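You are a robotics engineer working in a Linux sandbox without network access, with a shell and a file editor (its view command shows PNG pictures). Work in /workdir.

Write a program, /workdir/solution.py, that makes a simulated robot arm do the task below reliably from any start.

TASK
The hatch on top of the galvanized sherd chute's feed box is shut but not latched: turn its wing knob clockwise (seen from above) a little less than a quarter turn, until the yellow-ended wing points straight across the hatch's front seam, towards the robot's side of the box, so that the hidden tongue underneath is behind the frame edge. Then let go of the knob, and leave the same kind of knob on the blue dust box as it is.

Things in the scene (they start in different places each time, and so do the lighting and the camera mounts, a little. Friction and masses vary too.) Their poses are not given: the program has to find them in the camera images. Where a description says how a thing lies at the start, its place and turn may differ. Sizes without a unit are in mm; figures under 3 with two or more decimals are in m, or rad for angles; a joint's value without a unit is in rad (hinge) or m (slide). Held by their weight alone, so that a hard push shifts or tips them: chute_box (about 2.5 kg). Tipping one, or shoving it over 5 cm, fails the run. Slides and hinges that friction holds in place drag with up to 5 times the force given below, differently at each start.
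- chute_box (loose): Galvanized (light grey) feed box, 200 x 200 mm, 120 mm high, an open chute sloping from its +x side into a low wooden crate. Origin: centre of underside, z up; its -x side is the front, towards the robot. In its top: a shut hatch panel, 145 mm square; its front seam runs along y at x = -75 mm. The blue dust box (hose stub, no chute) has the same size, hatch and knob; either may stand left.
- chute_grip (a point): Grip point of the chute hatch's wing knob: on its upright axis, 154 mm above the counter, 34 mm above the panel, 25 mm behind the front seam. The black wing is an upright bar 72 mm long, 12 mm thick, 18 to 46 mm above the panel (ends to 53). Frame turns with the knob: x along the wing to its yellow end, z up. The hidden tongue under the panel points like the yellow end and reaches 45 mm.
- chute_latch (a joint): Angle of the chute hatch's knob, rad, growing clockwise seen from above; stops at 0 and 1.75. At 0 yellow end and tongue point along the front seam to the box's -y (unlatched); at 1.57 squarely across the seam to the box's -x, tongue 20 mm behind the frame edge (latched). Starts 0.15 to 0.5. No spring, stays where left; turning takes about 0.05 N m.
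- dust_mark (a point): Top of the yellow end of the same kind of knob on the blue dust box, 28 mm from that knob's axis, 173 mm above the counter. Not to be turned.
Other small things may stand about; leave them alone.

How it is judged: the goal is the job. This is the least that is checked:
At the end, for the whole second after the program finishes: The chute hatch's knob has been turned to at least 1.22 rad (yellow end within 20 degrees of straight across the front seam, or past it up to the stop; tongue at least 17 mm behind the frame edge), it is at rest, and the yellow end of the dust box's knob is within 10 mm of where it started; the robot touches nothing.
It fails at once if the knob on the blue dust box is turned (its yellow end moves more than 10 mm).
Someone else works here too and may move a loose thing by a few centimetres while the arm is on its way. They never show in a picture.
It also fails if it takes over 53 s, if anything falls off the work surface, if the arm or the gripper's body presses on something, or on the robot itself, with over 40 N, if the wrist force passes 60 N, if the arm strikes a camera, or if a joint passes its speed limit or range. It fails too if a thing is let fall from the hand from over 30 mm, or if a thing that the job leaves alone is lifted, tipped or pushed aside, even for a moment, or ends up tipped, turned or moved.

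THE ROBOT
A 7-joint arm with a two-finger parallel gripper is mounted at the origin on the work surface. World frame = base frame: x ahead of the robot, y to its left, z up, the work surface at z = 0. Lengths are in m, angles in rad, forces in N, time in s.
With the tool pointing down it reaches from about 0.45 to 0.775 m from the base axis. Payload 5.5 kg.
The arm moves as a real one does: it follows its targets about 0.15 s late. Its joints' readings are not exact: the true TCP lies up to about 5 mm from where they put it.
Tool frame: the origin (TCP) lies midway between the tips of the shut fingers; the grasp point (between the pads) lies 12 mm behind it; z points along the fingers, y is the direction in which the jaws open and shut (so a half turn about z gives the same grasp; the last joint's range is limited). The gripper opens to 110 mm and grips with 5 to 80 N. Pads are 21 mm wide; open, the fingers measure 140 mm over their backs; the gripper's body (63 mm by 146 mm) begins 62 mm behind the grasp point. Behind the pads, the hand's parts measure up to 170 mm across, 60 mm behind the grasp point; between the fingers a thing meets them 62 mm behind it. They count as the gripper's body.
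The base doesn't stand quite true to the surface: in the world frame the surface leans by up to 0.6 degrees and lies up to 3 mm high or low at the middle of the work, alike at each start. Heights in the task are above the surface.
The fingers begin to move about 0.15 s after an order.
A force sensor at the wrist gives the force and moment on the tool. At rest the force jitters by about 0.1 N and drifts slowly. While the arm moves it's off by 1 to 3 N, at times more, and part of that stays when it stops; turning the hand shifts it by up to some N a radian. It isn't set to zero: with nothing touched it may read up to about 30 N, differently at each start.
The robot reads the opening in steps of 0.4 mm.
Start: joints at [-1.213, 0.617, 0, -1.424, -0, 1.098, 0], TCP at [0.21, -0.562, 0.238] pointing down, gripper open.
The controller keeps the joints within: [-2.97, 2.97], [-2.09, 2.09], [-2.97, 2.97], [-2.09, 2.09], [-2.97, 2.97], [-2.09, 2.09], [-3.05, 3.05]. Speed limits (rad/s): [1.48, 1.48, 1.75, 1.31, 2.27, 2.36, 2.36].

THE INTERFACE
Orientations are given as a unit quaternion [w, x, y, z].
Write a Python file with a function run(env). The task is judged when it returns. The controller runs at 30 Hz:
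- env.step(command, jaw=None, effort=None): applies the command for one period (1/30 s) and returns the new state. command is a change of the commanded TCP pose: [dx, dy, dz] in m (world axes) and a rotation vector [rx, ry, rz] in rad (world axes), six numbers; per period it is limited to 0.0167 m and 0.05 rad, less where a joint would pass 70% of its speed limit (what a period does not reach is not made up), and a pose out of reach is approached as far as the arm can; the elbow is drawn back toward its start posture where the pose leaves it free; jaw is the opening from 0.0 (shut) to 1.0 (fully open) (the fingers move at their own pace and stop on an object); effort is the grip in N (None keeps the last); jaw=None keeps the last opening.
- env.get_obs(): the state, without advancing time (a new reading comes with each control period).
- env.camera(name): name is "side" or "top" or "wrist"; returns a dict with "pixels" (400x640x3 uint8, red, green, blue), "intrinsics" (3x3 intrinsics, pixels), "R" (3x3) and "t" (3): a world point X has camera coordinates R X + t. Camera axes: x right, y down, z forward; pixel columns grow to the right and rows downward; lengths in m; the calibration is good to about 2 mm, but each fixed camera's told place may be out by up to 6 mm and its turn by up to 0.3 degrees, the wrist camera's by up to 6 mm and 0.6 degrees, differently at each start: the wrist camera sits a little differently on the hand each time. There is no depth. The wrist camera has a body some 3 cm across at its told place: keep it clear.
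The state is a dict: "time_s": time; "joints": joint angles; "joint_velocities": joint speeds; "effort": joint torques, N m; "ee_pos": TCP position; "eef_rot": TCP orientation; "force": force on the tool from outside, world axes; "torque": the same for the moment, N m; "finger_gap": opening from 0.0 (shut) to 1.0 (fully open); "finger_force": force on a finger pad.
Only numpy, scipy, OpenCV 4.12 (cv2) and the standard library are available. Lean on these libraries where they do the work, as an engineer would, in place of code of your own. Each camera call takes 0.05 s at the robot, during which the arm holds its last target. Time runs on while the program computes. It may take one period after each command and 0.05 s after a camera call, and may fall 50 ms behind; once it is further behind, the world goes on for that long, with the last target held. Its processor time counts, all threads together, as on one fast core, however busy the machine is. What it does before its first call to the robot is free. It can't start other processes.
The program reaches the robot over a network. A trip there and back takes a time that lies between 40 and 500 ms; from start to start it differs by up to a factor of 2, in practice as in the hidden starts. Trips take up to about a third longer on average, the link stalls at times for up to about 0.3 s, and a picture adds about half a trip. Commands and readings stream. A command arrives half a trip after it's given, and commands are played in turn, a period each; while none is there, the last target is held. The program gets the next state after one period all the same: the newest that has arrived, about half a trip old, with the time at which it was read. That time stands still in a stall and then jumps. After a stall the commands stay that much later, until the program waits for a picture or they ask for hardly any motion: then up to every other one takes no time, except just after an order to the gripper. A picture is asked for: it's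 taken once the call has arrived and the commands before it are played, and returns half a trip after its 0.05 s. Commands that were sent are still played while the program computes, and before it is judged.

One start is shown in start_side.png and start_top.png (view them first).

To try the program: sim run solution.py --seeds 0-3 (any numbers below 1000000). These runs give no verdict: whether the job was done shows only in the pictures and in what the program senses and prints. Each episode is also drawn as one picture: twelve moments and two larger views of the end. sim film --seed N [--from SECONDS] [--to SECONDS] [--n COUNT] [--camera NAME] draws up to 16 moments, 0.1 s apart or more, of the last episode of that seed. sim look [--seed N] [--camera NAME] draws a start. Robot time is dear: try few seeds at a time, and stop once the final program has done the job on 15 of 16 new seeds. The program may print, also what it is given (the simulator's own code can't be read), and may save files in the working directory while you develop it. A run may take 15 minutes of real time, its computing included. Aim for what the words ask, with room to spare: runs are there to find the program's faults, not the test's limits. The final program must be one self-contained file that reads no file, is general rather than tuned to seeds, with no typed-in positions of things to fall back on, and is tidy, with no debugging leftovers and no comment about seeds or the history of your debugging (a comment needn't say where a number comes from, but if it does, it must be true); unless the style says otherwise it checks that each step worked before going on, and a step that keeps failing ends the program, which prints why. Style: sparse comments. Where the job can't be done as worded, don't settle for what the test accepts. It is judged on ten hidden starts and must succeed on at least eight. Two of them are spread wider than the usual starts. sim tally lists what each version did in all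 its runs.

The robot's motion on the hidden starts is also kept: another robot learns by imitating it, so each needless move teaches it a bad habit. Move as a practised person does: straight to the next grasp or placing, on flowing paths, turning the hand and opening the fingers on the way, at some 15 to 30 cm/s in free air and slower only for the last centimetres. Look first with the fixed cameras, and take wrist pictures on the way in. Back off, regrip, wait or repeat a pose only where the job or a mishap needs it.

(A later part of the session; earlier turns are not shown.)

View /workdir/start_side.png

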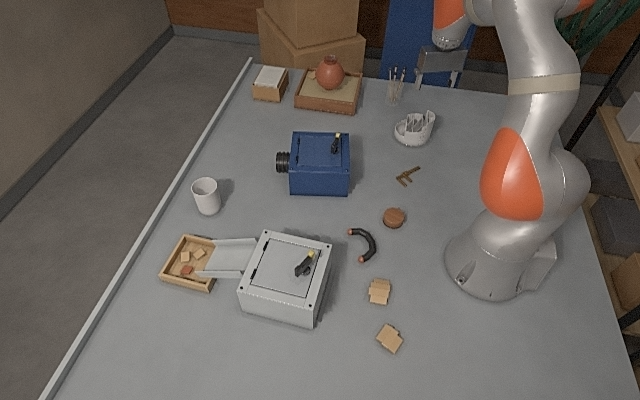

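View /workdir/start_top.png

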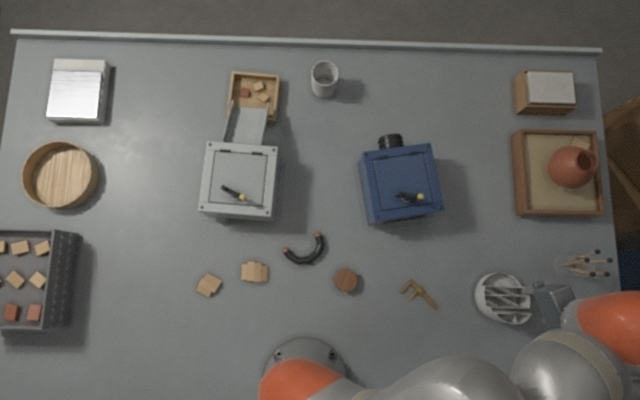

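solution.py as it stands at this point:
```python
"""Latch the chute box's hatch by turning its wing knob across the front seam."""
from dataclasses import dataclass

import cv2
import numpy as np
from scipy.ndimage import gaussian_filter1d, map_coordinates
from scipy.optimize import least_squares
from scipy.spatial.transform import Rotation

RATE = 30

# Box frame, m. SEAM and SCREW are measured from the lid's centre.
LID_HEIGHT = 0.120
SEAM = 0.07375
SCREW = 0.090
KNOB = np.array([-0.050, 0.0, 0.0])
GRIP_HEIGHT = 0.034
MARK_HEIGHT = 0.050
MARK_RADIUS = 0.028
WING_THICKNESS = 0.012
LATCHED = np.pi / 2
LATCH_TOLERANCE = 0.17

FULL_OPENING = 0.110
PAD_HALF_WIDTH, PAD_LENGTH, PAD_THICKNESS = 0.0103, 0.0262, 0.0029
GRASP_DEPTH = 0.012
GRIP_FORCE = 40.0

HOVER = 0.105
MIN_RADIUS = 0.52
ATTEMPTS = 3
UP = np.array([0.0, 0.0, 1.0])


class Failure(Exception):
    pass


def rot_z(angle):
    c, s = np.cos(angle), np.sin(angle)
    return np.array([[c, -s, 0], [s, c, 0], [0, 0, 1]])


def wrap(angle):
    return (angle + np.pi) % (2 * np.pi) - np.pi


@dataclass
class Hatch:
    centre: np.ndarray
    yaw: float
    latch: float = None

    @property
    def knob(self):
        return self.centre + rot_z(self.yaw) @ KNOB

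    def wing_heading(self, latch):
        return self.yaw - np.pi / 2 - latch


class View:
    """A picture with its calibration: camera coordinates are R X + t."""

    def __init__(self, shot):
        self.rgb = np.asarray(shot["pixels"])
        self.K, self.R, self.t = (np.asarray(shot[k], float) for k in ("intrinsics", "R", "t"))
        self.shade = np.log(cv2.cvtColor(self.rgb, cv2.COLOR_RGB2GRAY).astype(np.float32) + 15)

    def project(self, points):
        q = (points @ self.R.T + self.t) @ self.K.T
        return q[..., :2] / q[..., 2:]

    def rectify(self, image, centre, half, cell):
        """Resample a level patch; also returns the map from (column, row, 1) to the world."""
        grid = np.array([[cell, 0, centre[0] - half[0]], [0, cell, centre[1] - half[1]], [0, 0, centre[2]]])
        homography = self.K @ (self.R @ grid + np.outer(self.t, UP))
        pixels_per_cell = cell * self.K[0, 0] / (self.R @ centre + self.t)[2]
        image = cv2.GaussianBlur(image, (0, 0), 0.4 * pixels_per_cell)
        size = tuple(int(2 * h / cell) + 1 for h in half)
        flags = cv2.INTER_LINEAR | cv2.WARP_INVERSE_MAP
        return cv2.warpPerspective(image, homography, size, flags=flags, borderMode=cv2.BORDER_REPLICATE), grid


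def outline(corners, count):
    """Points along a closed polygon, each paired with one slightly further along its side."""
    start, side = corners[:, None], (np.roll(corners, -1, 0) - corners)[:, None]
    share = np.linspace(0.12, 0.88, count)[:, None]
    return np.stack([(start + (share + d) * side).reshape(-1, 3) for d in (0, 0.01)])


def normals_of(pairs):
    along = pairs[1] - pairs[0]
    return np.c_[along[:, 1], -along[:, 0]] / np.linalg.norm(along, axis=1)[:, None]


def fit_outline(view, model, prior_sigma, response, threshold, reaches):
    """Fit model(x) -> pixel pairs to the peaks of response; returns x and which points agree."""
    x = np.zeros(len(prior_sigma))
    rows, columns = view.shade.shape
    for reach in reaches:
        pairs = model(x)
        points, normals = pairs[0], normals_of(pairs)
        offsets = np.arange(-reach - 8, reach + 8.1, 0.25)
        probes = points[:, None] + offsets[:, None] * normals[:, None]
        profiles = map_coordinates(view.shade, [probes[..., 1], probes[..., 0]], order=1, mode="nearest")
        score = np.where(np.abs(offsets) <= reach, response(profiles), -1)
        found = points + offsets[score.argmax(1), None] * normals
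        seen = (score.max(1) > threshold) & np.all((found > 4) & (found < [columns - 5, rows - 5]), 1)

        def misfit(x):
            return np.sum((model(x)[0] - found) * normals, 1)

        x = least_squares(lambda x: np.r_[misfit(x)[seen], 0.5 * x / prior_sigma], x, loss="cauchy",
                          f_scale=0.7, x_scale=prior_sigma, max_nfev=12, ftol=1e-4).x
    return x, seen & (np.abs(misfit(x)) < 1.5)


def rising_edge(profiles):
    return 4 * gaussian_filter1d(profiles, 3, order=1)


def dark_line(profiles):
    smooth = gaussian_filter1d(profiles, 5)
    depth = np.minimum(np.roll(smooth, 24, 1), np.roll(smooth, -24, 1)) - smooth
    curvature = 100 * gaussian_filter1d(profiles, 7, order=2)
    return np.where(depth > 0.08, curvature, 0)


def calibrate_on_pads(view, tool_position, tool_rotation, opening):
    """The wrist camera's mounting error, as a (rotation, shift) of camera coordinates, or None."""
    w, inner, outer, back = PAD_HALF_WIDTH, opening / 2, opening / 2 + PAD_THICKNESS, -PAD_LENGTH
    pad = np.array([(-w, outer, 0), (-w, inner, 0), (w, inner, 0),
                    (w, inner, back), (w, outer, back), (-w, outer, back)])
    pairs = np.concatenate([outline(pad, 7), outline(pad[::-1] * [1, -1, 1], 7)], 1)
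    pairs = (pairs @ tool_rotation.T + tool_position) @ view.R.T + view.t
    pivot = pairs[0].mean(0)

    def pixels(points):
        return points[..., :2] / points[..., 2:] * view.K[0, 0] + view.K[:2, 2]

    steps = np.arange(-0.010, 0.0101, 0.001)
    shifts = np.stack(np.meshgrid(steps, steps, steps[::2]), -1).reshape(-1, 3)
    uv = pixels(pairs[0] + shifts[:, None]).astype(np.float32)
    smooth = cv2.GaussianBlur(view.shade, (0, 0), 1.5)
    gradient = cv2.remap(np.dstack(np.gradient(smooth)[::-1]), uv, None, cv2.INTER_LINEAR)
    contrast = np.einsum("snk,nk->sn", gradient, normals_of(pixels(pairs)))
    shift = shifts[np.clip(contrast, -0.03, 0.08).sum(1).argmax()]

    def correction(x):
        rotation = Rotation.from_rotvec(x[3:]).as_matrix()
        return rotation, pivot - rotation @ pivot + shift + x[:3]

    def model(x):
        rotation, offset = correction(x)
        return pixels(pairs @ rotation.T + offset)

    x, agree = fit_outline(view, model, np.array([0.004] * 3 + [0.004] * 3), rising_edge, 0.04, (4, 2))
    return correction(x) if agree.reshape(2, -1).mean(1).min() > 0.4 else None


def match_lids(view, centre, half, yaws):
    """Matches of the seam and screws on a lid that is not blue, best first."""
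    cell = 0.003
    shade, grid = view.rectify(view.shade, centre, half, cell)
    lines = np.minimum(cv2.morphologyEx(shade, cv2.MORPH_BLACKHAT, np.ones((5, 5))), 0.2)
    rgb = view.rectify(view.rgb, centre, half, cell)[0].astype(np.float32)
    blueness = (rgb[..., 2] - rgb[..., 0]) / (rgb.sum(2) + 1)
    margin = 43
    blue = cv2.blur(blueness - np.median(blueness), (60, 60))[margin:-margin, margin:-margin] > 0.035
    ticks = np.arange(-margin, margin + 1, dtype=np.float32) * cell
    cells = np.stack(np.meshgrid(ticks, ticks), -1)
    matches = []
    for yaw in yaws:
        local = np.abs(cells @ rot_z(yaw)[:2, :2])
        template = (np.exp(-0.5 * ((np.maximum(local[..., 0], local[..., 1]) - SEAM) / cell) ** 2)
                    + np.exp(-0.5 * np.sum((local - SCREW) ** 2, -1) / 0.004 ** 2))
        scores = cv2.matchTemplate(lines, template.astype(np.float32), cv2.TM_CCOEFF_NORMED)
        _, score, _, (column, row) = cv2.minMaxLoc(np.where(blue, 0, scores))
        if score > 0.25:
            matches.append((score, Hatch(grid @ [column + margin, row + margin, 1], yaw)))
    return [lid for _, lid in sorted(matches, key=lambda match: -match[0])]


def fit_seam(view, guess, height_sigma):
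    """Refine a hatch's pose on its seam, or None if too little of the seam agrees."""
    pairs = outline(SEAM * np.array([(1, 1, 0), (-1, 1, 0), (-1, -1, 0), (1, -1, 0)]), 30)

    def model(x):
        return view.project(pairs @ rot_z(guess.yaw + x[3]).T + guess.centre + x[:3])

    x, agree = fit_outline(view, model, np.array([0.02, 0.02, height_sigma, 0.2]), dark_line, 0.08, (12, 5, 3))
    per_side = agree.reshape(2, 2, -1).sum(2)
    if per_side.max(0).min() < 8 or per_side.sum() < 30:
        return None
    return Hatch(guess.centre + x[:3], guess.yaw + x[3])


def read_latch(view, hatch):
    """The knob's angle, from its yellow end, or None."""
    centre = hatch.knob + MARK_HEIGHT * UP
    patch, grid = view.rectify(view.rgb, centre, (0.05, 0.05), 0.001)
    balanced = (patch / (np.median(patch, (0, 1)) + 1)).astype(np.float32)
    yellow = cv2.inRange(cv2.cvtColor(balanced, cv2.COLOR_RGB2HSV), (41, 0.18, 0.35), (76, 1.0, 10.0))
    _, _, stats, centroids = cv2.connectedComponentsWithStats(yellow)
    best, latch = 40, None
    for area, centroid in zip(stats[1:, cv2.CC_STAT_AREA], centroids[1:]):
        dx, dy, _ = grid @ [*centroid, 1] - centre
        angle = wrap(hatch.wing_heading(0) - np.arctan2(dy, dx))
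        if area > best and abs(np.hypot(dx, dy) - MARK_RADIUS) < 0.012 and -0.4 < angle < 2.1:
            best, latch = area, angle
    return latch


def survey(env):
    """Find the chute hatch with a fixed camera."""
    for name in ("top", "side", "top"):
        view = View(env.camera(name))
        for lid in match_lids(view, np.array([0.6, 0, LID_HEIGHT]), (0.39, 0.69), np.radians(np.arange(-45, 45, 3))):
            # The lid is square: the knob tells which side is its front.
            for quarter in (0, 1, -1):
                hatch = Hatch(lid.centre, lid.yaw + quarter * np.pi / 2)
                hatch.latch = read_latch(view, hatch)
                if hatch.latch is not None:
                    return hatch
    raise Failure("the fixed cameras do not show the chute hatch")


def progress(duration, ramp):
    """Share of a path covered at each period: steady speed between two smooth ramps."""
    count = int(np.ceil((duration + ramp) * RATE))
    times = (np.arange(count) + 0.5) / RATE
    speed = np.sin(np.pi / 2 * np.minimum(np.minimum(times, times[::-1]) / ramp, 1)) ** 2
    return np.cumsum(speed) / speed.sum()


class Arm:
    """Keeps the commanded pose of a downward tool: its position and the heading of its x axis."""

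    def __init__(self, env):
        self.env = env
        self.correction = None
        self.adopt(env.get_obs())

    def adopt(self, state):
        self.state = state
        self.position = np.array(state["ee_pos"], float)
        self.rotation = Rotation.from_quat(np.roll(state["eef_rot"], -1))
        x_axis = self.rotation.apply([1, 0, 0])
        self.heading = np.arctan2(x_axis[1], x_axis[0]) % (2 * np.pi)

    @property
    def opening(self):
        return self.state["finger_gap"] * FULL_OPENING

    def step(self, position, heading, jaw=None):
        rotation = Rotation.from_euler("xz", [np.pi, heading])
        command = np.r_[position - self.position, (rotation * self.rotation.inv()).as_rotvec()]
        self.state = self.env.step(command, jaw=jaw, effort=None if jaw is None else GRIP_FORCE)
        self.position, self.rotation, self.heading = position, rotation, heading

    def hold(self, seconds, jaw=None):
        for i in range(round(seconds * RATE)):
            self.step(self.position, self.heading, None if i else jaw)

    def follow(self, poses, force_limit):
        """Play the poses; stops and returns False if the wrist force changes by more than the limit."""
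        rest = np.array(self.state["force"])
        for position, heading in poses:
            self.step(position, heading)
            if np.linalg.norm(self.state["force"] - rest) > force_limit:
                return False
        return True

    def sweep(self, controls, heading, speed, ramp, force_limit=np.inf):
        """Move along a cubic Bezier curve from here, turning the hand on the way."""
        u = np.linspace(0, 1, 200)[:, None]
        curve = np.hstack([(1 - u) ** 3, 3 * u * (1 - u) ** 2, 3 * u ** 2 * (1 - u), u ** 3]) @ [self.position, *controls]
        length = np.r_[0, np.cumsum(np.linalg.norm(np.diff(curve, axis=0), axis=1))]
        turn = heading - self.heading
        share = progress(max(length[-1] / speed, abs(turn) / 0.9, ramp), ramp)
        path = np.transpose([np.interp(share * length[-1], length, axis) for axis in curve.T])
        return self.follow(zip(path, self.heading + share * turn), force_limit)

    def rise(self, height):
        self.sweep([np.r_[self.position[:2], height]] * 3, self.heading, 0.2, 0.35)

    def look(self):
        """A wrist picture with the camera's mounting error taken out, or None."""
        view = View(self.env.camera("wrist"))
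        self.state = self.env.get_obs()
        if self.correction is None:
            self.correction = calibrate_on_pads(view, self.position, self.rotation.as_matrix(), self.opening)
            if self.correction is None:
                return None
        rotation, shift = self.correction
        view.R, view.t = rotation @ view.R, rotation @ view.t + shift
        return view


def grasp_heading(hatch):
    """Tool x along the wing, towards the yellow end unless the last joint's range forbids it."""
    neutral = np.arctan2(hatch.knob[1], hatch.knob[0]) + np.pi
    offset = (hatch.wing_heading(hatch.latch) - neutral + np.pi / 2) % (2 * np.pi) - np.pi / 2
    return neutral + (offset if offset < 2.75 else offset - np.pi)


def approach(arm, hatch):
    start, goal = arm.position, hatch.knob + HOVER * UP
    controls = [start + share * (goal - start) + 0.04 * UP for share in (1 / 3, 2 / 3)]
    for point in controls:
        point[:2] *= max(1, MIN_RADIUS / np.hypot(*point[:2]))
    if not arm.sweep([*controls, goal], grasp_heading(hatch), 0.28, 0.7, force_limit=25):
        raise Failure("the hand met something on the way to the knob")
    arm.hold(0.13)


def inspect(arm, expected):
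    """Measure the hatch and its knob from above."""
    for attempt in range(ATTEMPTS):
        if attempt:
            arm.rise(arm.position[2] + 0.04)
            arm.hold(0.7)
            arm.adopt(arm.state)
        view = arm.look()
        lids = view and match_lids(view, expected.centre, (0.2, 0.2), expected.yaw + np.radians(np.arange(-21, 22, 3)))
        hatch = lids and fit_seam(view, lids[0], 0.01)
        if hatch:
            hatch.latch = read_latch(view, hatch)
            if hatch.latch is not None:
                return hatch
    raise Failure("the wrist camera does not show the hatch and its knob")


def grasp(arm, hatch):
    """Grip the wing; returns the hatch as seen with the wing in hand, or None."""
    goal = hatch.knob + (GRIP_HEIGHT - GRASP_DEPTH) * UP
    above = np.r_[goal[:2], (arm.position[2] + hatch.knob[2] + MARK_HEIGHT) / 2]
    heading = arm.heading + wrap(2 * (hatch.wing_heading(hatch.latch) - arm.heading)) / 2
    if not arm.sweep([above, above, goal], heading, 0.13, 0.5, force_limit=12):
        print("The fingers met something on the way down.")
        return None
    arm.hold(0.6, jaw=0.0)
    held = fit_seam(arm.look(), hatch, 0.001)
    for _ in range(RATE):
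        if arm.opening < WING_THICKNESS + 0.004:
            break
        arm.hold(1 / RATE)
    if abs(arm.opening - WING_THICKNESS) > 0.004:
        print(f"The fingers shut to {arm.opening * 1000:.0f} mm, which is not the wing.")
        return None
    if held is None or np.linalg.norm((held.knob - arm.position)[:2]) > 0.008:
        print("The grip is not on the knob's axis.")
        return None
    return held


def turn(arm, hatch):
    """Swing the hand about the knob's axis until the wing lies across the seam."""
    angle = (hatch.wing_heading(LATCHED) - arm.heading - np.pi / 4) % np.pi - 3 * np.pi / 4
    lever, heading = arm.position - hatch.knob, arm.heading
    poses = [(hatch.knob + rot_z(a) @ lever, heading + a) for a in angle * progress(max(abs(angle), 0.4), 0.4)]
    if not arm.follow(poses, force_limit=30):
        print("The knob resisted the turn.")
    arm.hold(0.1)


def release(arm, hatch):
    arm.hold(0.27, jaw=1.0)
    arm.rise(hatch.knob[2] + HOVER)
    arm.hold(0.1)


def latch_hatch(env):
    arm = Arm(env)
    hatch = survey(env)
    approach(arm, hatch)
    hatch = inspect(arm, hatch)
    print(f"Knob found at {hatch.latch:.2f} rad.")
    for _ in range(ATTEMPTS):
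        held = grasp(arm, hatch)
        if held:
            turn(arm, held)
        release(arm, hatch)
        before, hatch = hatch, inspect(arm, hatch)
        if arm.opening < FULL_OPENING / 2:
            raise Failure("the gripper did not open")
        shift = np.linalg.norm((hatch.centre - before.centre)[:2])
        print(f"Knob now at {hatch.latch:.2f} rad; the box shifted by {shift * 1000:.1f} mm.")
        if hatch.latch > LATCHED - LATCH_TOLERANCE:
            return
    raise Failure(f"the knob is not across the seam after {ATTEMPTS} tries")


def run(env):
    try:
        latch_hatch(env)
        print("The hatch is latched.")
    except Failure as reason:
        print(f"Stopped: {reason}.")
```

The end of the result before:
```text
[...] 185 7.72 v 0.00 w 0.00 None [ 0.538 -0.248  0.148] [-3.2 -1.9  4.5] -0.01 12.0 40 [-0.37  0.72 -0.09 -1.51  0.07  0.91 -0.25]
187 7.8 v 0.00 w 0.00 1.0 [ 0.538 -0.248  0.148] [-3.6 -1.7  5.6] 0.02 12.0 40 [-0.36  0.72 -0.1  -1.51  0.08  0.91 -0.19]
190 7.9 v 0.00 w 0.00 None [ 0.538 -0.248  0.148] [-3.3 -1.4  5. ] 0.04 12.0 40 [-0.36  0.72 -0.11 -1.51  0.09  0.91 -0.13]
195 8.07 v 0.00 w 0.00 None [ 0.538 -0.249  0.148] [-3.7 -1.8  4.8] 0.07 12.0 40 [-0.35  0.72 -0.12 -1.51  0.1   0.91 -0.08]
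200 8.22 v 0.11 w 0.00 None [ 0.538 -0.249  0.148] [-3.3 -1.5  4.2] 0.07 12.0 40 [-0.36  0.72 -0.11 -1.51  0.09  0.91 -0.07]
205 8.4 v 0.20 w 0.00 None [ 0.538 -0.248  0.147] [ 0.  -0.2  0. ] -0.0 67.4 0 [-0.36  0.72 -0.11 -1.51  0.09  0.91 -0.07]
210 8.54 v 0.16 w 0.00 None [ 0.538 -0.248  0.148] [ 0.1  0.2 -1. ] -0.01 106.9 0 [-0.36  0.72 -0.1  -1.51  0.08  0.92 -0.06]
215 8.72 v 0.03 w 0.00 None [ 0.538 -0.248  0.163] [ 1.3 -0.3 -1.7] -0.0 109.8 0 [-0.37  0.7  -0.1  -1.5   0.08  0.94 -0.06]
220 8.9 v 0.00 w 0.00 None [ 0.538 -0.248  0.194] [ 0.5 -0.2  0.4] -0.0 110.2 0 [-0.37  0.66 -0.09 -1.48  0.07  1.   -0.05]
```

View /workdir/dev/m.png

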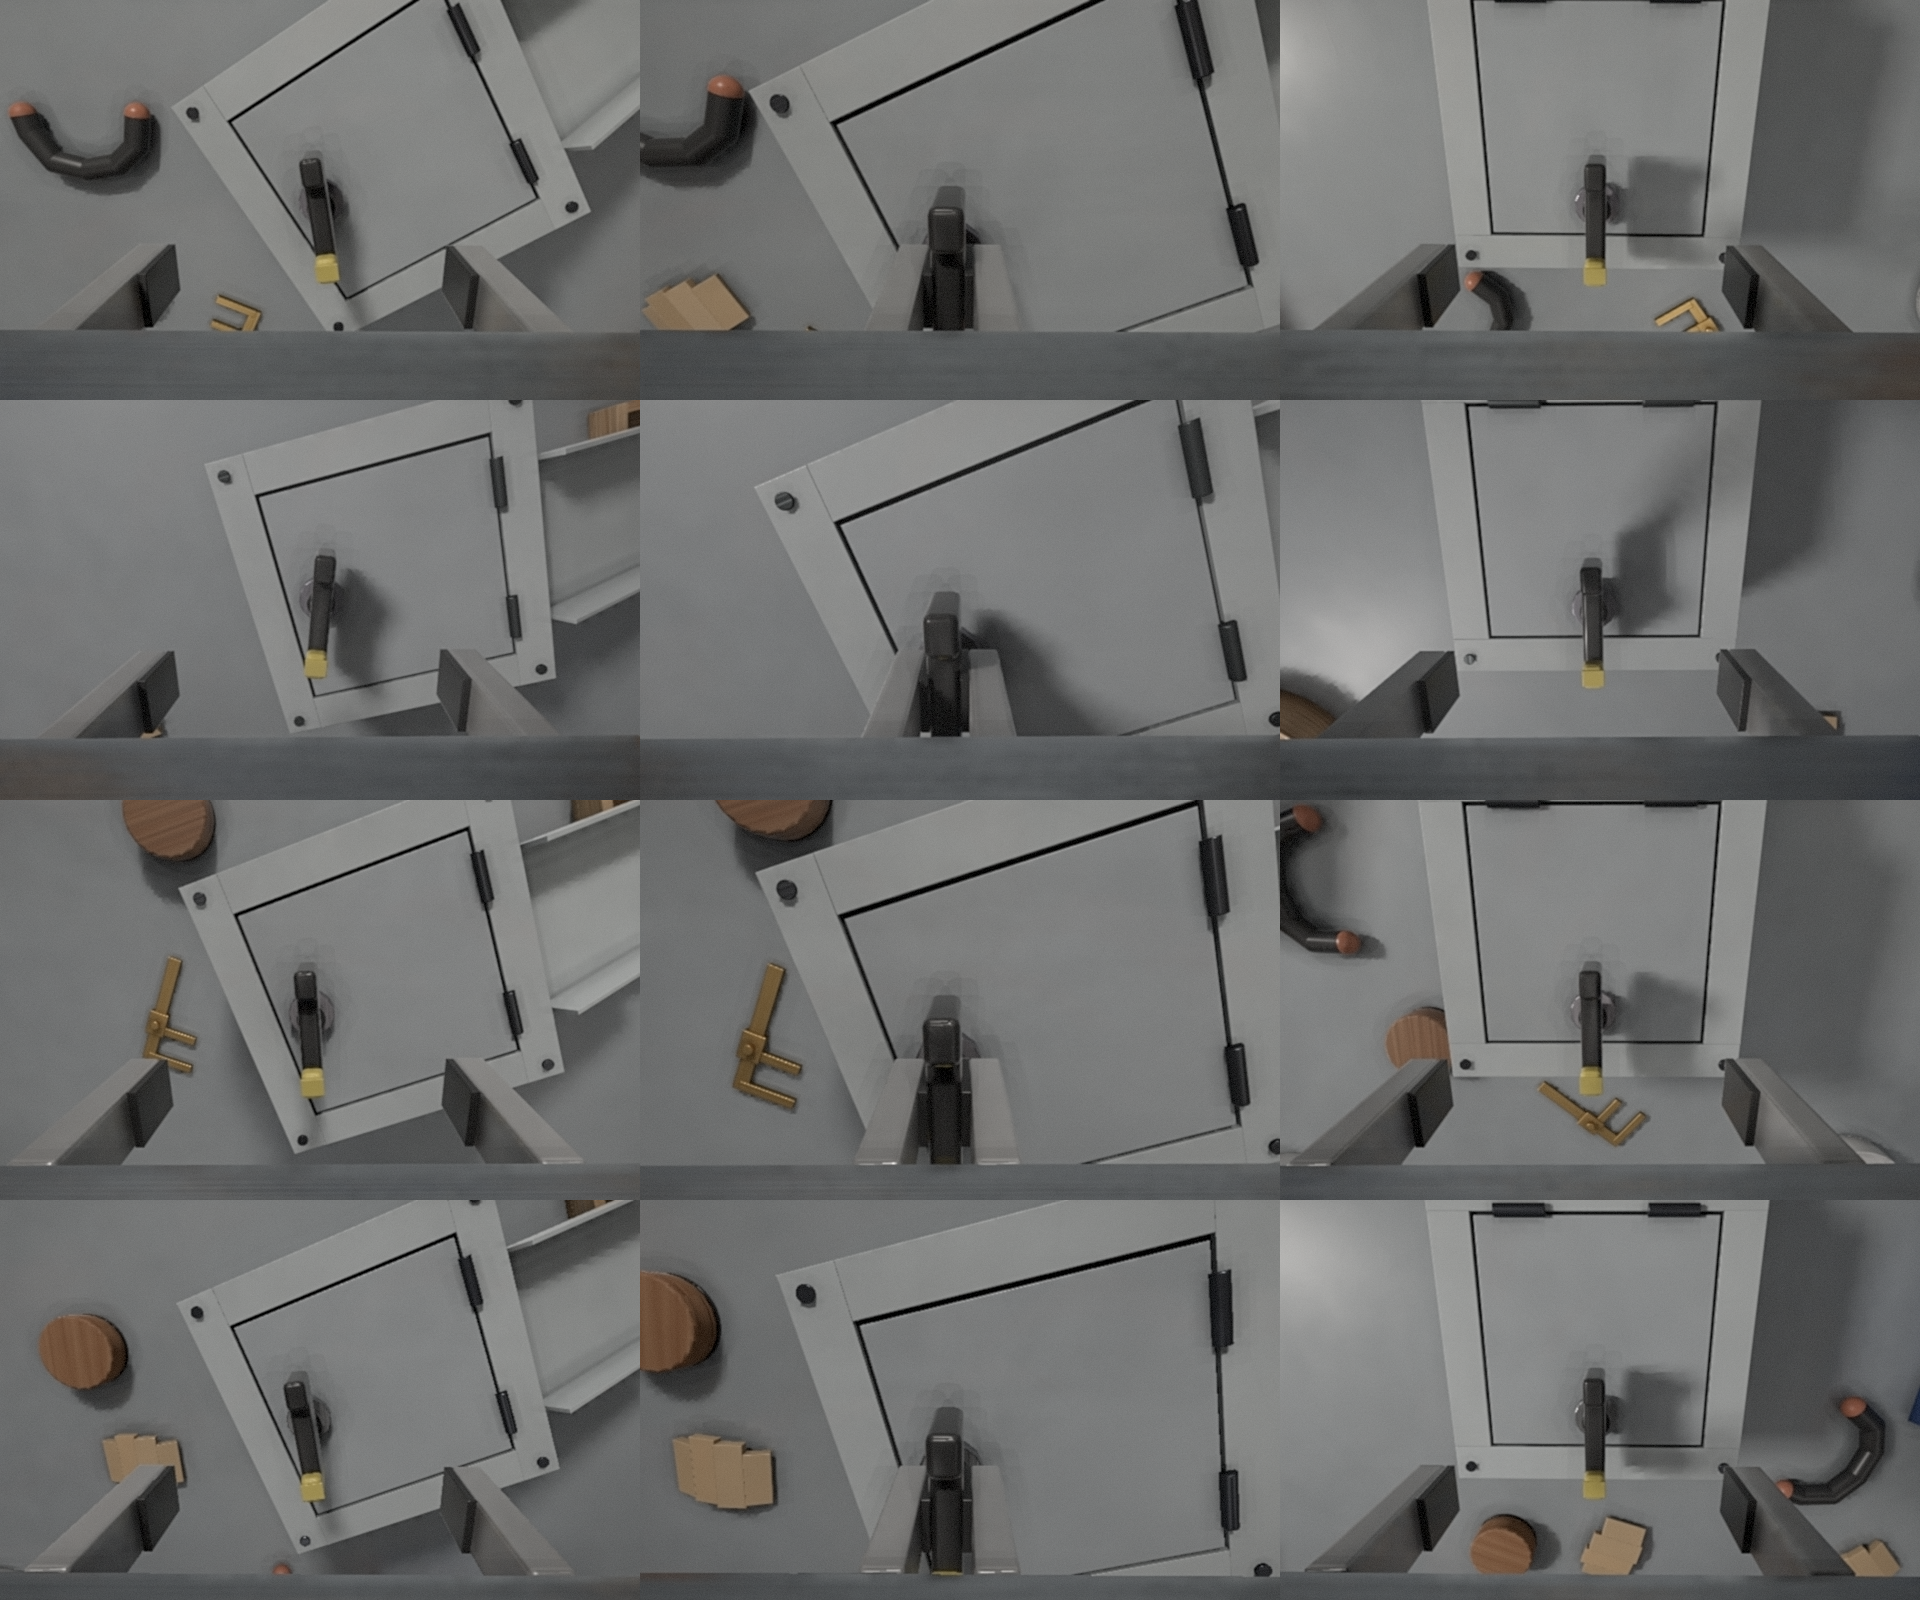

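```bash
cd /workdir; cat > dev/marg.py <<'E'
import sys;sys.path.insert(0,'.')
import solution as S
from solution import *
import pickle,glob
np.set_printoptions(precision=1,suppress=True,linewidth=200)
fo=S.fit_outline;last={}
def f(*a):
    x,ag=fo(*a);last['a']=ag;return x,ag
S.fit_outline=f
class E:
    def __init__(s,c):s.c=c
    def camera(s,n):return s.c
for fn in sorted(glob.glob('dev/r_*.pkl')):
    log,pics=pickle.load(open(fn,'rb'))
    h=survey(E(pics[0][1]));cor=None;out=[fn[6:14]]
    for n,w,o,i in pics[1:]:
        if n!='wrist':continue
        v=View(w);R=Rotation.from_quat(np.roll(o['eef_rot'],-1)).as_matrix()
        if o['finger_gap']>.9:
            c=calibrate_on_pads(v,o['ee_pos'],R,o['finger_gap']*.11)
            out.append(f"pad {c and (c[0]@[0,.03,.14]+c[1]-[0,.03,.14])*1e3} {last['a'].reshape(2,-1).mean(1)}")
            if cor is None: out.append(f"mount {R.T@(-v.R.T@v.t-o['ee_pos'])*1e3}")
            cor=cor or c
        v.R,v.t=cor[0]@v.R,cor[0]@v.t+cor[1]
        if o['finger_gap']>.9:
            l=match_lids(v,h.centre,(.2,.2),h.yaw+np.radians(np.arange(-21,22,3)));h=fit_seam(v,l[0],.01);out.append(f"n{len(l)}")
        else: fit_seam(v,h,.001)
        out.append(str(last['a'].reshape(4,-1).sum(1)))
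    print(*out)
E
python3 dev/marg.py; sim run dev/t.py --seeds 6-11 | grep -v drawn
```

```text
14306823 pad [ 1.4 -4.4  1.8] [1. 1.] mount [ -72.    -6.7 -136.8] n5 [29 21 28 24] [26 14 13 19] pad [ 1.2 -5.5  3.6] [1. 1.] n4 [30 27 30  0]
14307932 pad [ 0.  -2.   4.6] [1. 1.] mount [ -72.    -6.8 -136.7] n5 [30 28 22 30] [30 14 11 23] pad [-0.3 -3.   6.1] [0.9 1. ] n5 [30 27 30  7]
14308056 pad [-0.1  0.5 -2.2] [1. 1.] mount [ -72.2   -6.6 -136.8] n4 [30 26 22 23] [30 14 16 21] pad [ 0.1 -0.4 -0.3] [1. 1.] n3 [30 27 30  7]
14308425 pad [0.7 4.4 2.4] [1.  0.9] mount [ -71.9   -6.9 -136.8] n6 [30 25 27 23] [30 16 14 16] pad [0.6 3.7 3.3] [1.  0.9] n5 [30 27 30 16]
seed 6: ran (12.02 s, 0.15 s of it while the program computed)
  peaks (forces smoothed over 0.04 s; joint_speed as a share of its limit): {'wrist_N': 4.59, 'joint_speed': 0.38}
  printed:
      survey [0.433 0.294 0.12 ] 0.0 0.288 t 0.33
      inspect [0.4404 0.2963 0.1212] -0.011 0.371 t 5.13
    Knob found at 0.37 rad.
      grasp [0.4399 0.2961 0.1215] -0.014 None t 7.31
      inspect [0.4413 0.296  0.1214] -0.014 1.564 t 10.6
    Knob now at 1.56 rad; the box shifted by 1.0 mm.
    The hatch is latched.
    log 14350068
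seed 7: ran (11.23 s, 0.14 s of it while the program computed)
  peaks (forces smoothed over 0.04 s; joint_speed as a share of its limit): {'wrist_N': 6.89, 'joint_speed': 0.35}
  printed:
      survey [ 0.4181 -0.1414  0.12  ] -0.052 0.281 t 0.33
      inspect [ 0.4212 -0.1438  0.1241] -0.049 0.336 t 4.38
    Knob found at 0.34 rad.
      grasp [ 0.4213 -0.1433  0.1239] -0.05 None t 6.52
      inspect [ 0.4216 -0.1439  0.1237] -0.049 1.587 t 9.81
    Knob now at 1.59 rad; the box shifted by 0.4 mm.
    The hatch is latched.
    log 14349136
seed 8: ran (12.27 s, 0.14 s of it while the program computed)
  peaks (forces smoothed over 0.04 s; joint_speed as a share of its limit): {'wrist_N': 3.69, 'joint_speed': 0.47}
  printed:
      survey [0.5353 0.4162 0.12  ] -0.105 0.328 t 0.33
      inspect [0.5372 0.4194 0.1213] -0.117 0.382 t 5.56
    Knob found at 0.38 rad.
      grasp [0.5367 0.4194 0.122 ] -0.115 None t 7.67
      inspect [0.5378 0.4189 0.1214] -0.116 1.567 t 10.88
    Knob now at 1.57 rad; the box shifted by 0.8 mm.
    The hatch is latched.
    log 14351074
seed 9: ran (10.66 s, 0.15 s of it while the program computed)
  peaks (forces smoothed over 0.04 s; joint_speed as a share of its limit): {'wrist_N': 10.71, 'joint_speed': 0.36}
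  printed:
      survey [ 0.4887 -0.2541  0.12  ] -0.262 0.401 t 0.29
      inspect [ 0.4825 -0.259   0.1255] -0.28 0.293 t 3.94
    Knob found at 0.29 rad.
      grasp [ 0.4831 -0.2584  0.1256] -0.282 None t 5.99
      inspect [ 0.4826 -0.2591  0.125 ] -0.28 1.595 t 9.27
    Knob now at 1.60 rad; the box shifted by 0.1 mm.
    The hatch is latched.
    log 14349592
seed 10: ran (12.06 s, 0.12 s of it while the program computed)
  peaks (forces smoothed over 0.04 s; joint_speed as a share of its limit): {'wrist_N': 5.94, 'joint_speed': 0.36}
  printed:
      survey [0.4603 0.2039 0.12  ] -0.367 0.061 t 0.38
      inspect [0.4638 0.2019 0.122 ] -0.359 0.216 t 4.81
    Knob found at 0.22 rad.
      grasp [0.4637 0.2021 0.1218] -0.36 None t 7.12
      inspect [0.4647 0.2019 0.122 ] -0.361 1.565 t 10.62
    Knob now at 1.57 rad; the box shifted by 0.9 mm.
    The hatch is latched.
    log 14358058
seed 11: ran (11.97 s, 0.12 s of it while the program computed)
  peaks (forces smoothed over 0.04 s; joint_speed as a share of its limit): {'wrist_N': 6.33, 'joint_speed': 0.39}
  printed:
      survey [0.3844 0.3695 0.12  ] -0.314 0.242 t 0.33
      inspect [0.3945 0.3696 0.121 ] -0.333 0.322 t 5.17
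    Knob found at 0.32 rad.
      grasp [0.3943 0.3696 0.1213] -0.333 None t 7.3
      inspect [0.395  0.3696 0.1213] -0.332 1.569 t 10.57
    Knob now at 1.57 rad; the box shifted by 0.5 mm.
    The hatch is latched.
    log 14359285
6 run
```

```bash
cd /workdir; python3 - <<'E'
s=open('solution.py').read()
a=s.index("    arm.hold(0.6, jaw=0.0)");b=s.index("def turn(")
s=s[:a]+'''    close_up = fit_seam(arm.look(), hatch, 0.001)
    if close_up is None or np.linalg.norm((close_up.knob - goal)[:2]) > 0.004:
        print("The knob is not where it was seen.")
        return None
    arm.hold(0.5, jaw=0.0)
    for _ in range(2 * RATE):
        if abs(arm.opening - WING_THICKNESS) < 0.003 and arm.state["finger_force"] > GRIP_FORCE / 4:
            return close_up
        arm.hold(1 / RATE)
    print(f"No grip on the wing: the fingers stand {arm.opening * 1000:.0f} mm apart.")
    return None


'''+s[b:]
s=s.replace("returns the hatch as seen with the wing in hand, or None.","returns the hatch as seen just before the fingers shut, or None.")
s=s.replace('''        before, hatch = hatch, inspect(arm, hatch)
''','''        hatch = inspect(arm, hatch)
''').replace('''        shift = np.linalg.norm((hatch.centre - before.centre)[:2])
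        print(f"Knob now at {hatch.latch:.2f} rad; the box shifted by {shift * 1000:.1f} mm.")
''','''        print(f"Knob now at {hatch.latch:.2f} rad, its axis at {np.round(hatch.knob[:2], 3)}.")
''').replace('print(f"Knob found at {hatch.latch:.2f} rad.")','print(f"Knob found at {hatch.latch:.2f} rad, its axis at {np.round(hatch.knob[:2], 3)}.")')
s=s.replace("np.array([0.004] * 3 + [0.004] * 3)","np.full(6, 0.004)")
open('solution.py','w').write(s)
E
cat > dev/inj1.py <<'E'

_s=survey
def survey(env):
    h=_s(env);return Hatch(h.centre+[.035,-.03,0],h.yaw+.17,h.latch)
_i=inspect;_k=[0]
def inspect(arm,e):
    h=_i(arm,e);_k[0]+=1
    if _k[0]==1: print('true',h.knob);h.centre=h.centre+[.025,.012,0]
    return h
E
cat > dev/inj2.py <<'E'

_s=survey
def survey(env):
    h=_s(env);return Hatch(h.centre+[-.03,.04,0],h.yaw-.17,h.latch)
_g=grasp_heading
def grasp_heading(h):return _g(h)-np.pi
E
cat solution.py dev/inj1.py dev/hook.py > dev/t1.py; cat solution.py dev/inj2.py dev/hook.py > dev/t2.py
sim run dev/t1.py --seeds 15; sim run dev/t2.py --seeds 14
```

```text
seed 15: ran (15.11 s, 0.15 s of it while the program computed)
  peaks (forces smoothed over 0.04 s; joint_speed as a share of its limit): {'wrist_N': 4.2, 'joint_speed': 0.37}
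  printed:
      survey [0.5207 0.2547 0.12  ] -0.563 0.162 t 0.33
    true [0.49410867 0.28587178 0.12146483]
      inspect [0.5191 0.2979 0.1215] -0.72 0.258 t 4.77
    Knob found at 0.26 rad, its axis at [0.519 0.298].
    The knob is not where it was seen.
      inspect [0.4939 0.2862 0.1222] -0.719 0.257 t 8.12
    Knob now at 0.26 rad, its axis at [0.494 0.286].
      grasp [0.4942 0.2865 0.1213] -0.717 None t 10.38
      inspect [0.4949 0.287  0.1217] -0.718 1.551 t 13.71
    Knob now at 1.55 rad, its axis at [0.495 0.287].
    The hatch is latched.
    log 14404635
seed 15 drawn, picture: /workdir/pics/film_14_15.png
1 run
seed 14: ran (10.61 s, 0.12 s of it while the program computed)
  peaks (forces smoothed over 0.04 s; joint_speed as a share of its limit): {'wrist_N': 5.28, 'joint_speed': 0.4}
  printed:
      survey [ 0.4083 -0.1698  0.12  ] 0.301 0.546 t 0.41
      inspect [ 0.4445 -0.2259  0.1249] 0.472 0.543 t 3.4
    Knob found at 0.54 rad, its axis at [ 0.444 -0.226].
      grasp [ 0.4441 -0.2253  0.1241] 0.474 None t 6.03
      inspect [ 0.4451 -0.2264  0.1241] 0.475 1.589 t 9.18
    Knob now at 1.59 rad, its axis at [ 0.445 -0.226].
    The hatch is latched.
    log 14414676
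seed 14 drawn, picture: /workdir/pics/film_15_14.png
1 run
```

```bash
cd /workdir; sed -i 's/0.28, 0.7, force_limit=25/0.28, 0.7, force_limit=35/' solution.py; sim run solution.py --seeds 100-107 | grep -v drawn
```

```text
seed 100: ran (11.24 s, 0.08 s of it while the program computed)
  peaks (forces smoothed over 0.04 s; joint_speed as a share of its limit): {'wrist_N': 4.65, 'joint_speed': 0.36}
  printed:
    Knob found at 0.27 rad, its axis at [0.542 0.157].
    Knob now at 1.58 rad, its axis at [0.542 0.157].
    The hatch is latched.
seed 101: ran (11.85 s, 0.07 s of it while the program computed)
  peaks (forces smoothed over 0.04 s; joint_speed as a share of its limit): {'wrist_N': 11.7, 'joint_speed': 0.36}
  printed:
    Knob found at 0.25 rad, its axis at [ 0.49 -0.18].
    Knob now at 1.60 rad, its axis at [ 0.49 -0.18].
    The hatch is latched.
seed 102: ran (11.67 s, 0.08 s of it while the program computed)
  peaks (forces smoothed over 0.04 s; joint_speed as a share of its limit): {'wrist_N': 6.06, 'joint_speed': 0.37}
  printed:
    Knob found at 0.36 rad, its axis at [0.558 0.274].
    Knob now at 1.56 rad, its axis at [0.559 0.273].
    The hatch is latched.
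seed 103: ran (11.36 s, 0.08 s of it while the program computed)
  peaks (forces smoothed over 0.04 s; joint_speed as a share of its limit): {'wrist_N': 8.9, 'joint_speed': 0.36}
  printed:
    Knob found at 0.37 rad, its axis at [ 0.442 -0.225].
    Knob now at 1.60 rad, its axis at [ 0.443 -0.226].
    The hatch is latched.
seed 104: ran (12.3 s, 0.07 s of it while the program computed)
  peaks (forces smoothed over 0.04 s; joint_speed as a share of its limit): {'wrist_N': 5.4, 'joint_speed': 0.37}
  printed:
    Knob found at 0.47 rad, its axis at [0.482 0.281].
    Knob now at 1.57 rad, its axis at [0.483 0.281].
    The hatch is latched.
seed 105: ran (11.84 s, 0.07 s of it while the program computed)
  peaks (forces smoothed over 0.04 s; joint_speed as a share of its limit): {'wrist_N': 5.21, 'joint_speed': 0.37}
  printed:
    Knob found at 0.29 rad, its axis at [0.476 0.356].
    Knob now at 1.57 rad, its axis at [0.477 0.355].
    The hatch is latched.
seed 106: ran (12.07 s, 0.08 s of it while the program computed)
  peaks (forces smoothed over 0.04 s; joint_speed as a share of its limit): {'wrist_N': 7.06, 'joint_speed': 0.37}
  printed:
    Knob found at 0.32 rad, its axis at [ 0.489 -0.295].
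    Knob now at 1.59 rad, its axis at [ 0.489 -0.296].
    The hatch is latched.
seed 107: ran (11.82 s, 0.07 s of it while the program computed)
  peaks (forces smoothed over 0.04 s; joint_speed as a share of its limit): {'wrist_N': 4.7, 'joint_speed': 0.38}
  printed:
    Knob found at 0.21 rad, its axis at [0.427 0.308].
    Knob now at 1.57 rad, its axis at [0.428 0.308].
    The hatch is latched.
8 run
```

```bash
cd /workdir; sim run solution.py --seeds 108-115 | grep -v drawn; sim tally; python3 - <<'E'
import cv2,glob,numpy as np
im=[cv2.resize(cv2.imread(glob.glob(f'pics/film_*_{s}.png')[0])[675:],(640,240),interpolation=cv2.INTER_AREA) for s in range(100,116)]
im+=[im[0]*0]*2
cv2.imwrite('dev/m.png',np.vstack([np.hstack(im[i:i+3]) for i in range(0,18,3)]))
E
```

View /workdir/dev/m.png

```text
seed 108: ran (11.74 s, 0.07 s of it while the program computed)
  peaks (forces smoothed over 0.04 s; joint_speed as a share of its limit): {'wrist_N': 5.74, 'joint_speed': 0.36}
  printed:
    Knob found at 0.44 rad, its axis at [0.441 0.196].
    Knob now at 1.58 rad, its axis at [0.442 0.196].
    The hatch is latched.
seed 109: ran (11.19 s, 0.08 s of it while the program computed)
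  peaks (forces smoothed over 0.04 s; joint_speed as a share of its limit): {'wrist_N': 6.27, 'joint_speed': 0.38}
  printed:
    Knob found at 0.24 rad, its axis at [ 0.59  -0.291].
    Knob now at 1.59 rad, its axis at [ 0.591 -0.293].
    The hatch is latched.
seed 110: ran (11.42 s, 0.08 s of it while the program computed)
  peaks (forces smoothed over 0.04 s; joint_speed as a share of its limit): {'wrist_N': 9.33, 'joint_speed': 0.37}
  printed:
    Knob found at 0.24 rad, its axis at [ 0.562 -0.301].
    Knob now at 1.60 rad, its axis at [ 0.562 -0.302].
    The hatch is latched.
seed 111: ran (11.42 s, 0.08 s of it while the program computed)
  peaks (forces smoothed over 0.04 s; joint_speed as a share of its limit): {'wrist_N': 4.66, 'joint_speed': 0.35}
  printed:
    Knob found at 0.47 rad, its axis at [0.535 0.126].
    Knob now at 1.58 rad, its axis at [0.536 0.125].
    The hatch is latched.
seed 112: ran (12.05 s, 0.06 s of it while the program computed)
  peaks (forces smoothed over 0.04 s; joint_speed as a share of its limit): {'wrist_N': 6.3, 'joint_speed': 0.4}
  printed:
    Knob found at 0.40 rad, its axis at [0.368 0.38 ].
    Knob now at 1.56 rad, its axis at [0.369 0.381].
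    The hatch is latched.
seed 113: ran (11.76 s, 0.07 s of it while the program computed)
  peaks (forces smoothed over 0.04 s; joint_speed as a share of its limit): {'wrist_N': 5.21, 'joint_speed': 0.44}
  printed:
    Knob found at 0.40 rad, its axis at [0.573 0.342].
    Knob now at 1.58 rad, its axis at [0.574 0.341].
    The hatch is latched.
seed 114: ran (11.25 s, 0.07 s of it while the program computed)
  peaks (forces smoothed over 0.04 s; joint_speed as a share of its limit): {'wrist_N': 4.69, 'joint_speed': 0.35}
  printed:
    Knob found at 0.50 rad, its axis at [ 0.413 -0.252].
    Knob now at 1.60 rad, its axis at [ 0.414 -0.253].
    The hatch is latched.
seed 115: ran (11.91 s, 0.07 s of it while the program computed)
  peaks (forces smoothed over 0.04 s; joint_speed as a share of its limit): {'wrist_N': 5.68, 'joint_speed': 0.36}
  printed:
    Knob found at 0.25 rad, its axis at [ 0.392 -0.296].
    Knob now at 1.59 rad, its axis at [ 0.393 -0.297].
    The hatch is latched.
8 run
version 1, dev/probe.py: 1 runs, on seeds 0; peak wrist force 0 N, highest fall 0 mm, largest shift of a thing to be left alone 0 mm
version 2, dev/p2.py: 2 runs, on seeds 0-1; peak wrist force 2 N, highest fall 0 mm, largest shift of a thing to be left alone 0 mm
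version 3, dev/t.py: 10 runs, on seeds 2-11; peak wrist force 11 N, highest fall 0 mm, largest shift of a thing to be left alone 0 mm
version 4, dev/t1.py: 1 runs, on seeds 15; peak wrist force 4 N, highest fall 0 mm, largest shift of a thing to be left alone 0 mm
version 5, dev/t2.py: 1 runs, on seeds 14; peak wrist force 5 N, highest fall 0 mm, largest shift of a thing to be left alone 0 mm
version 6, solution.py as it stands: 16 runs, on seeds 100-115; peak wrist force 12 N, highest fall 0 mm, largest shift of a thing to be left alone 0 mm
```

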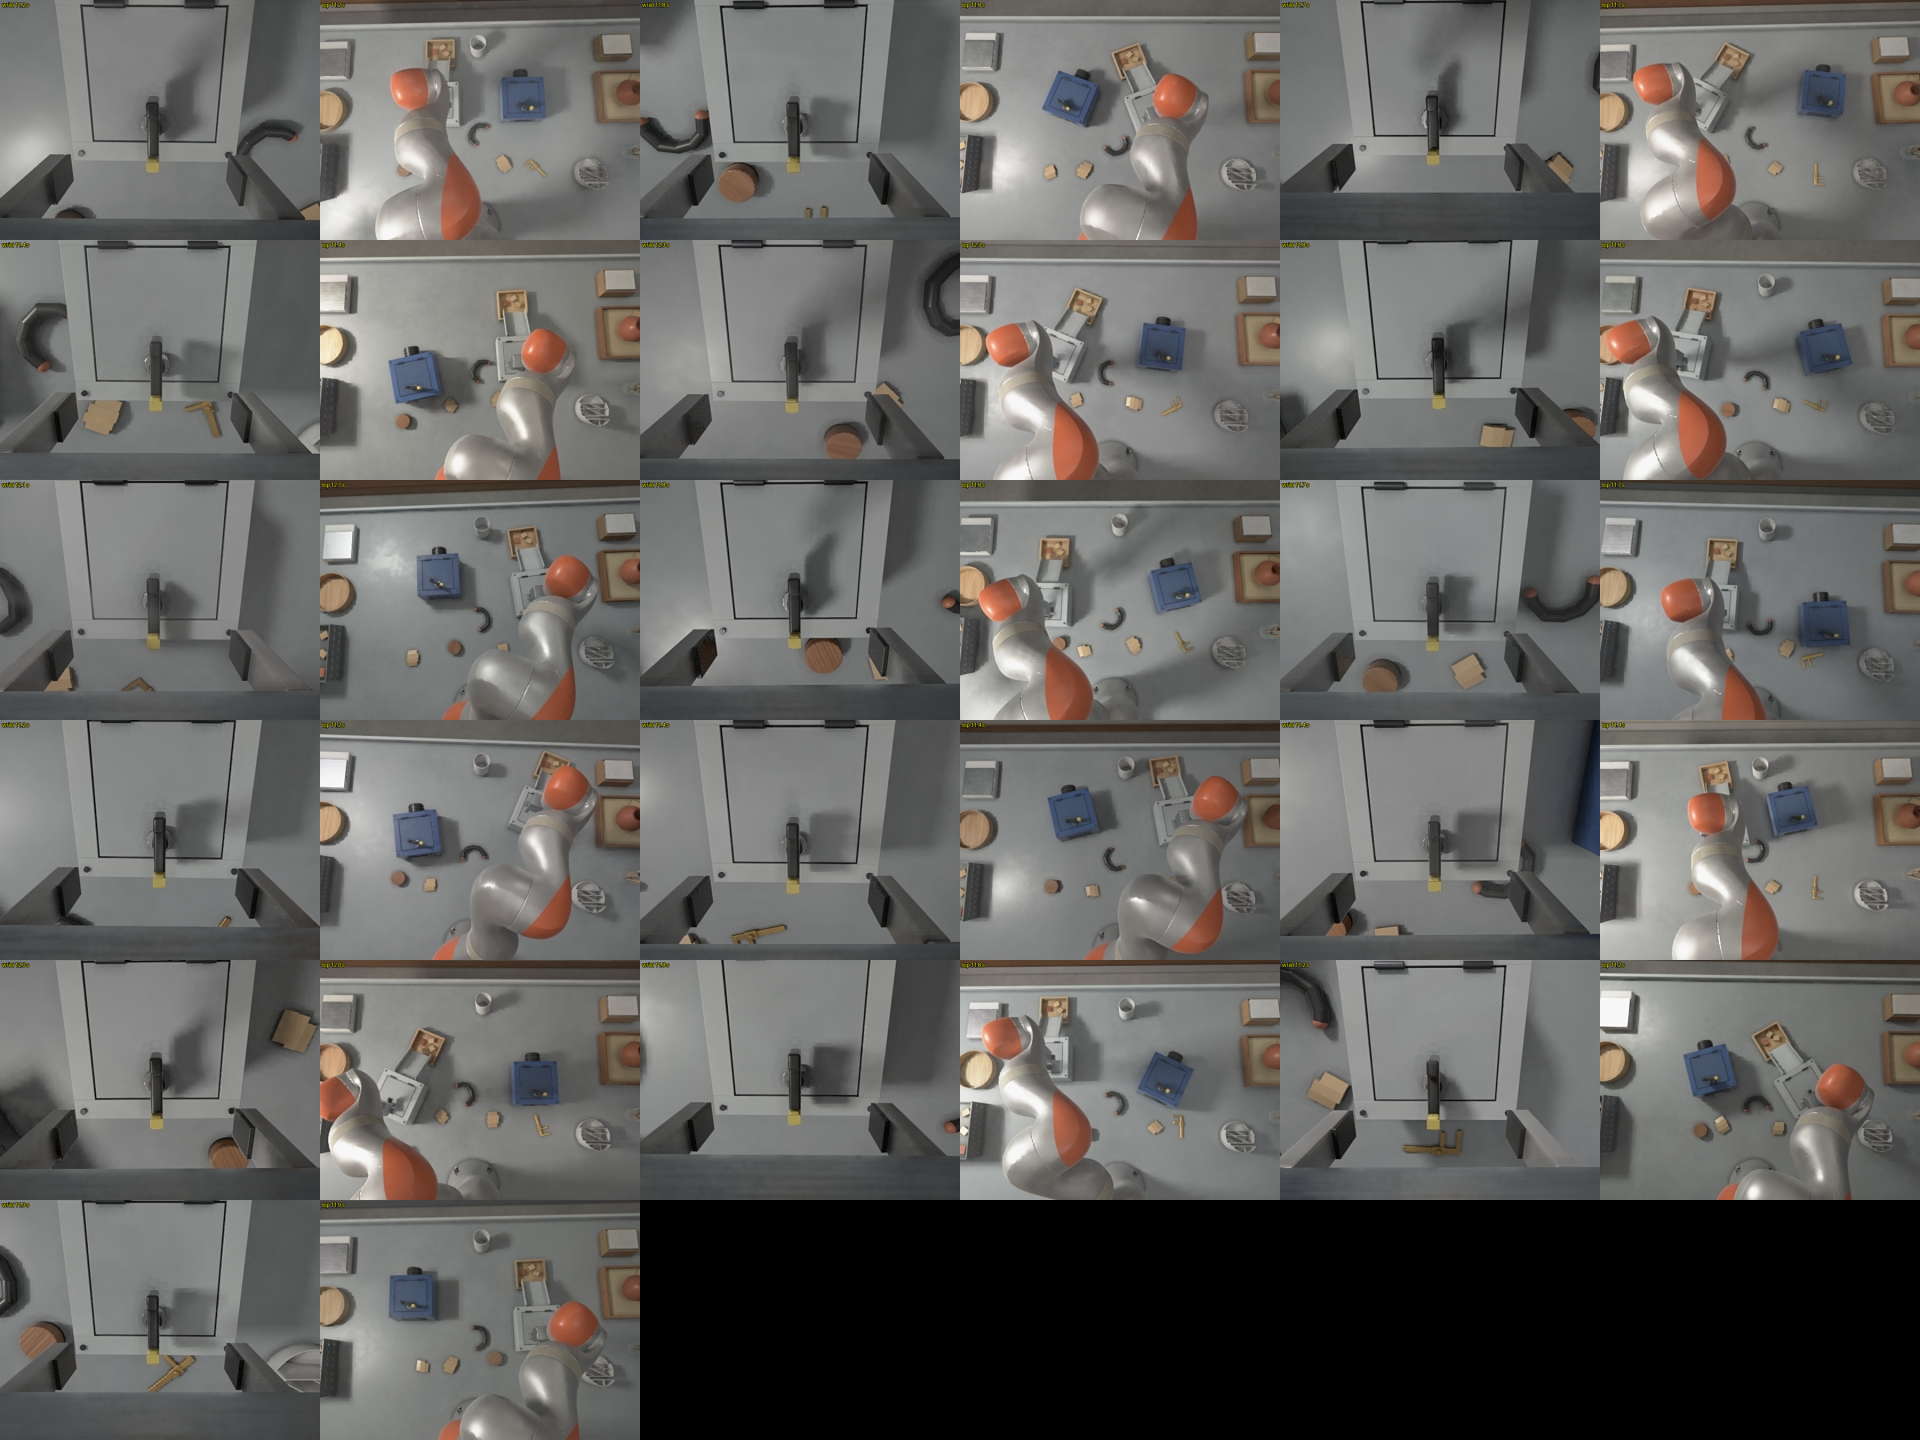

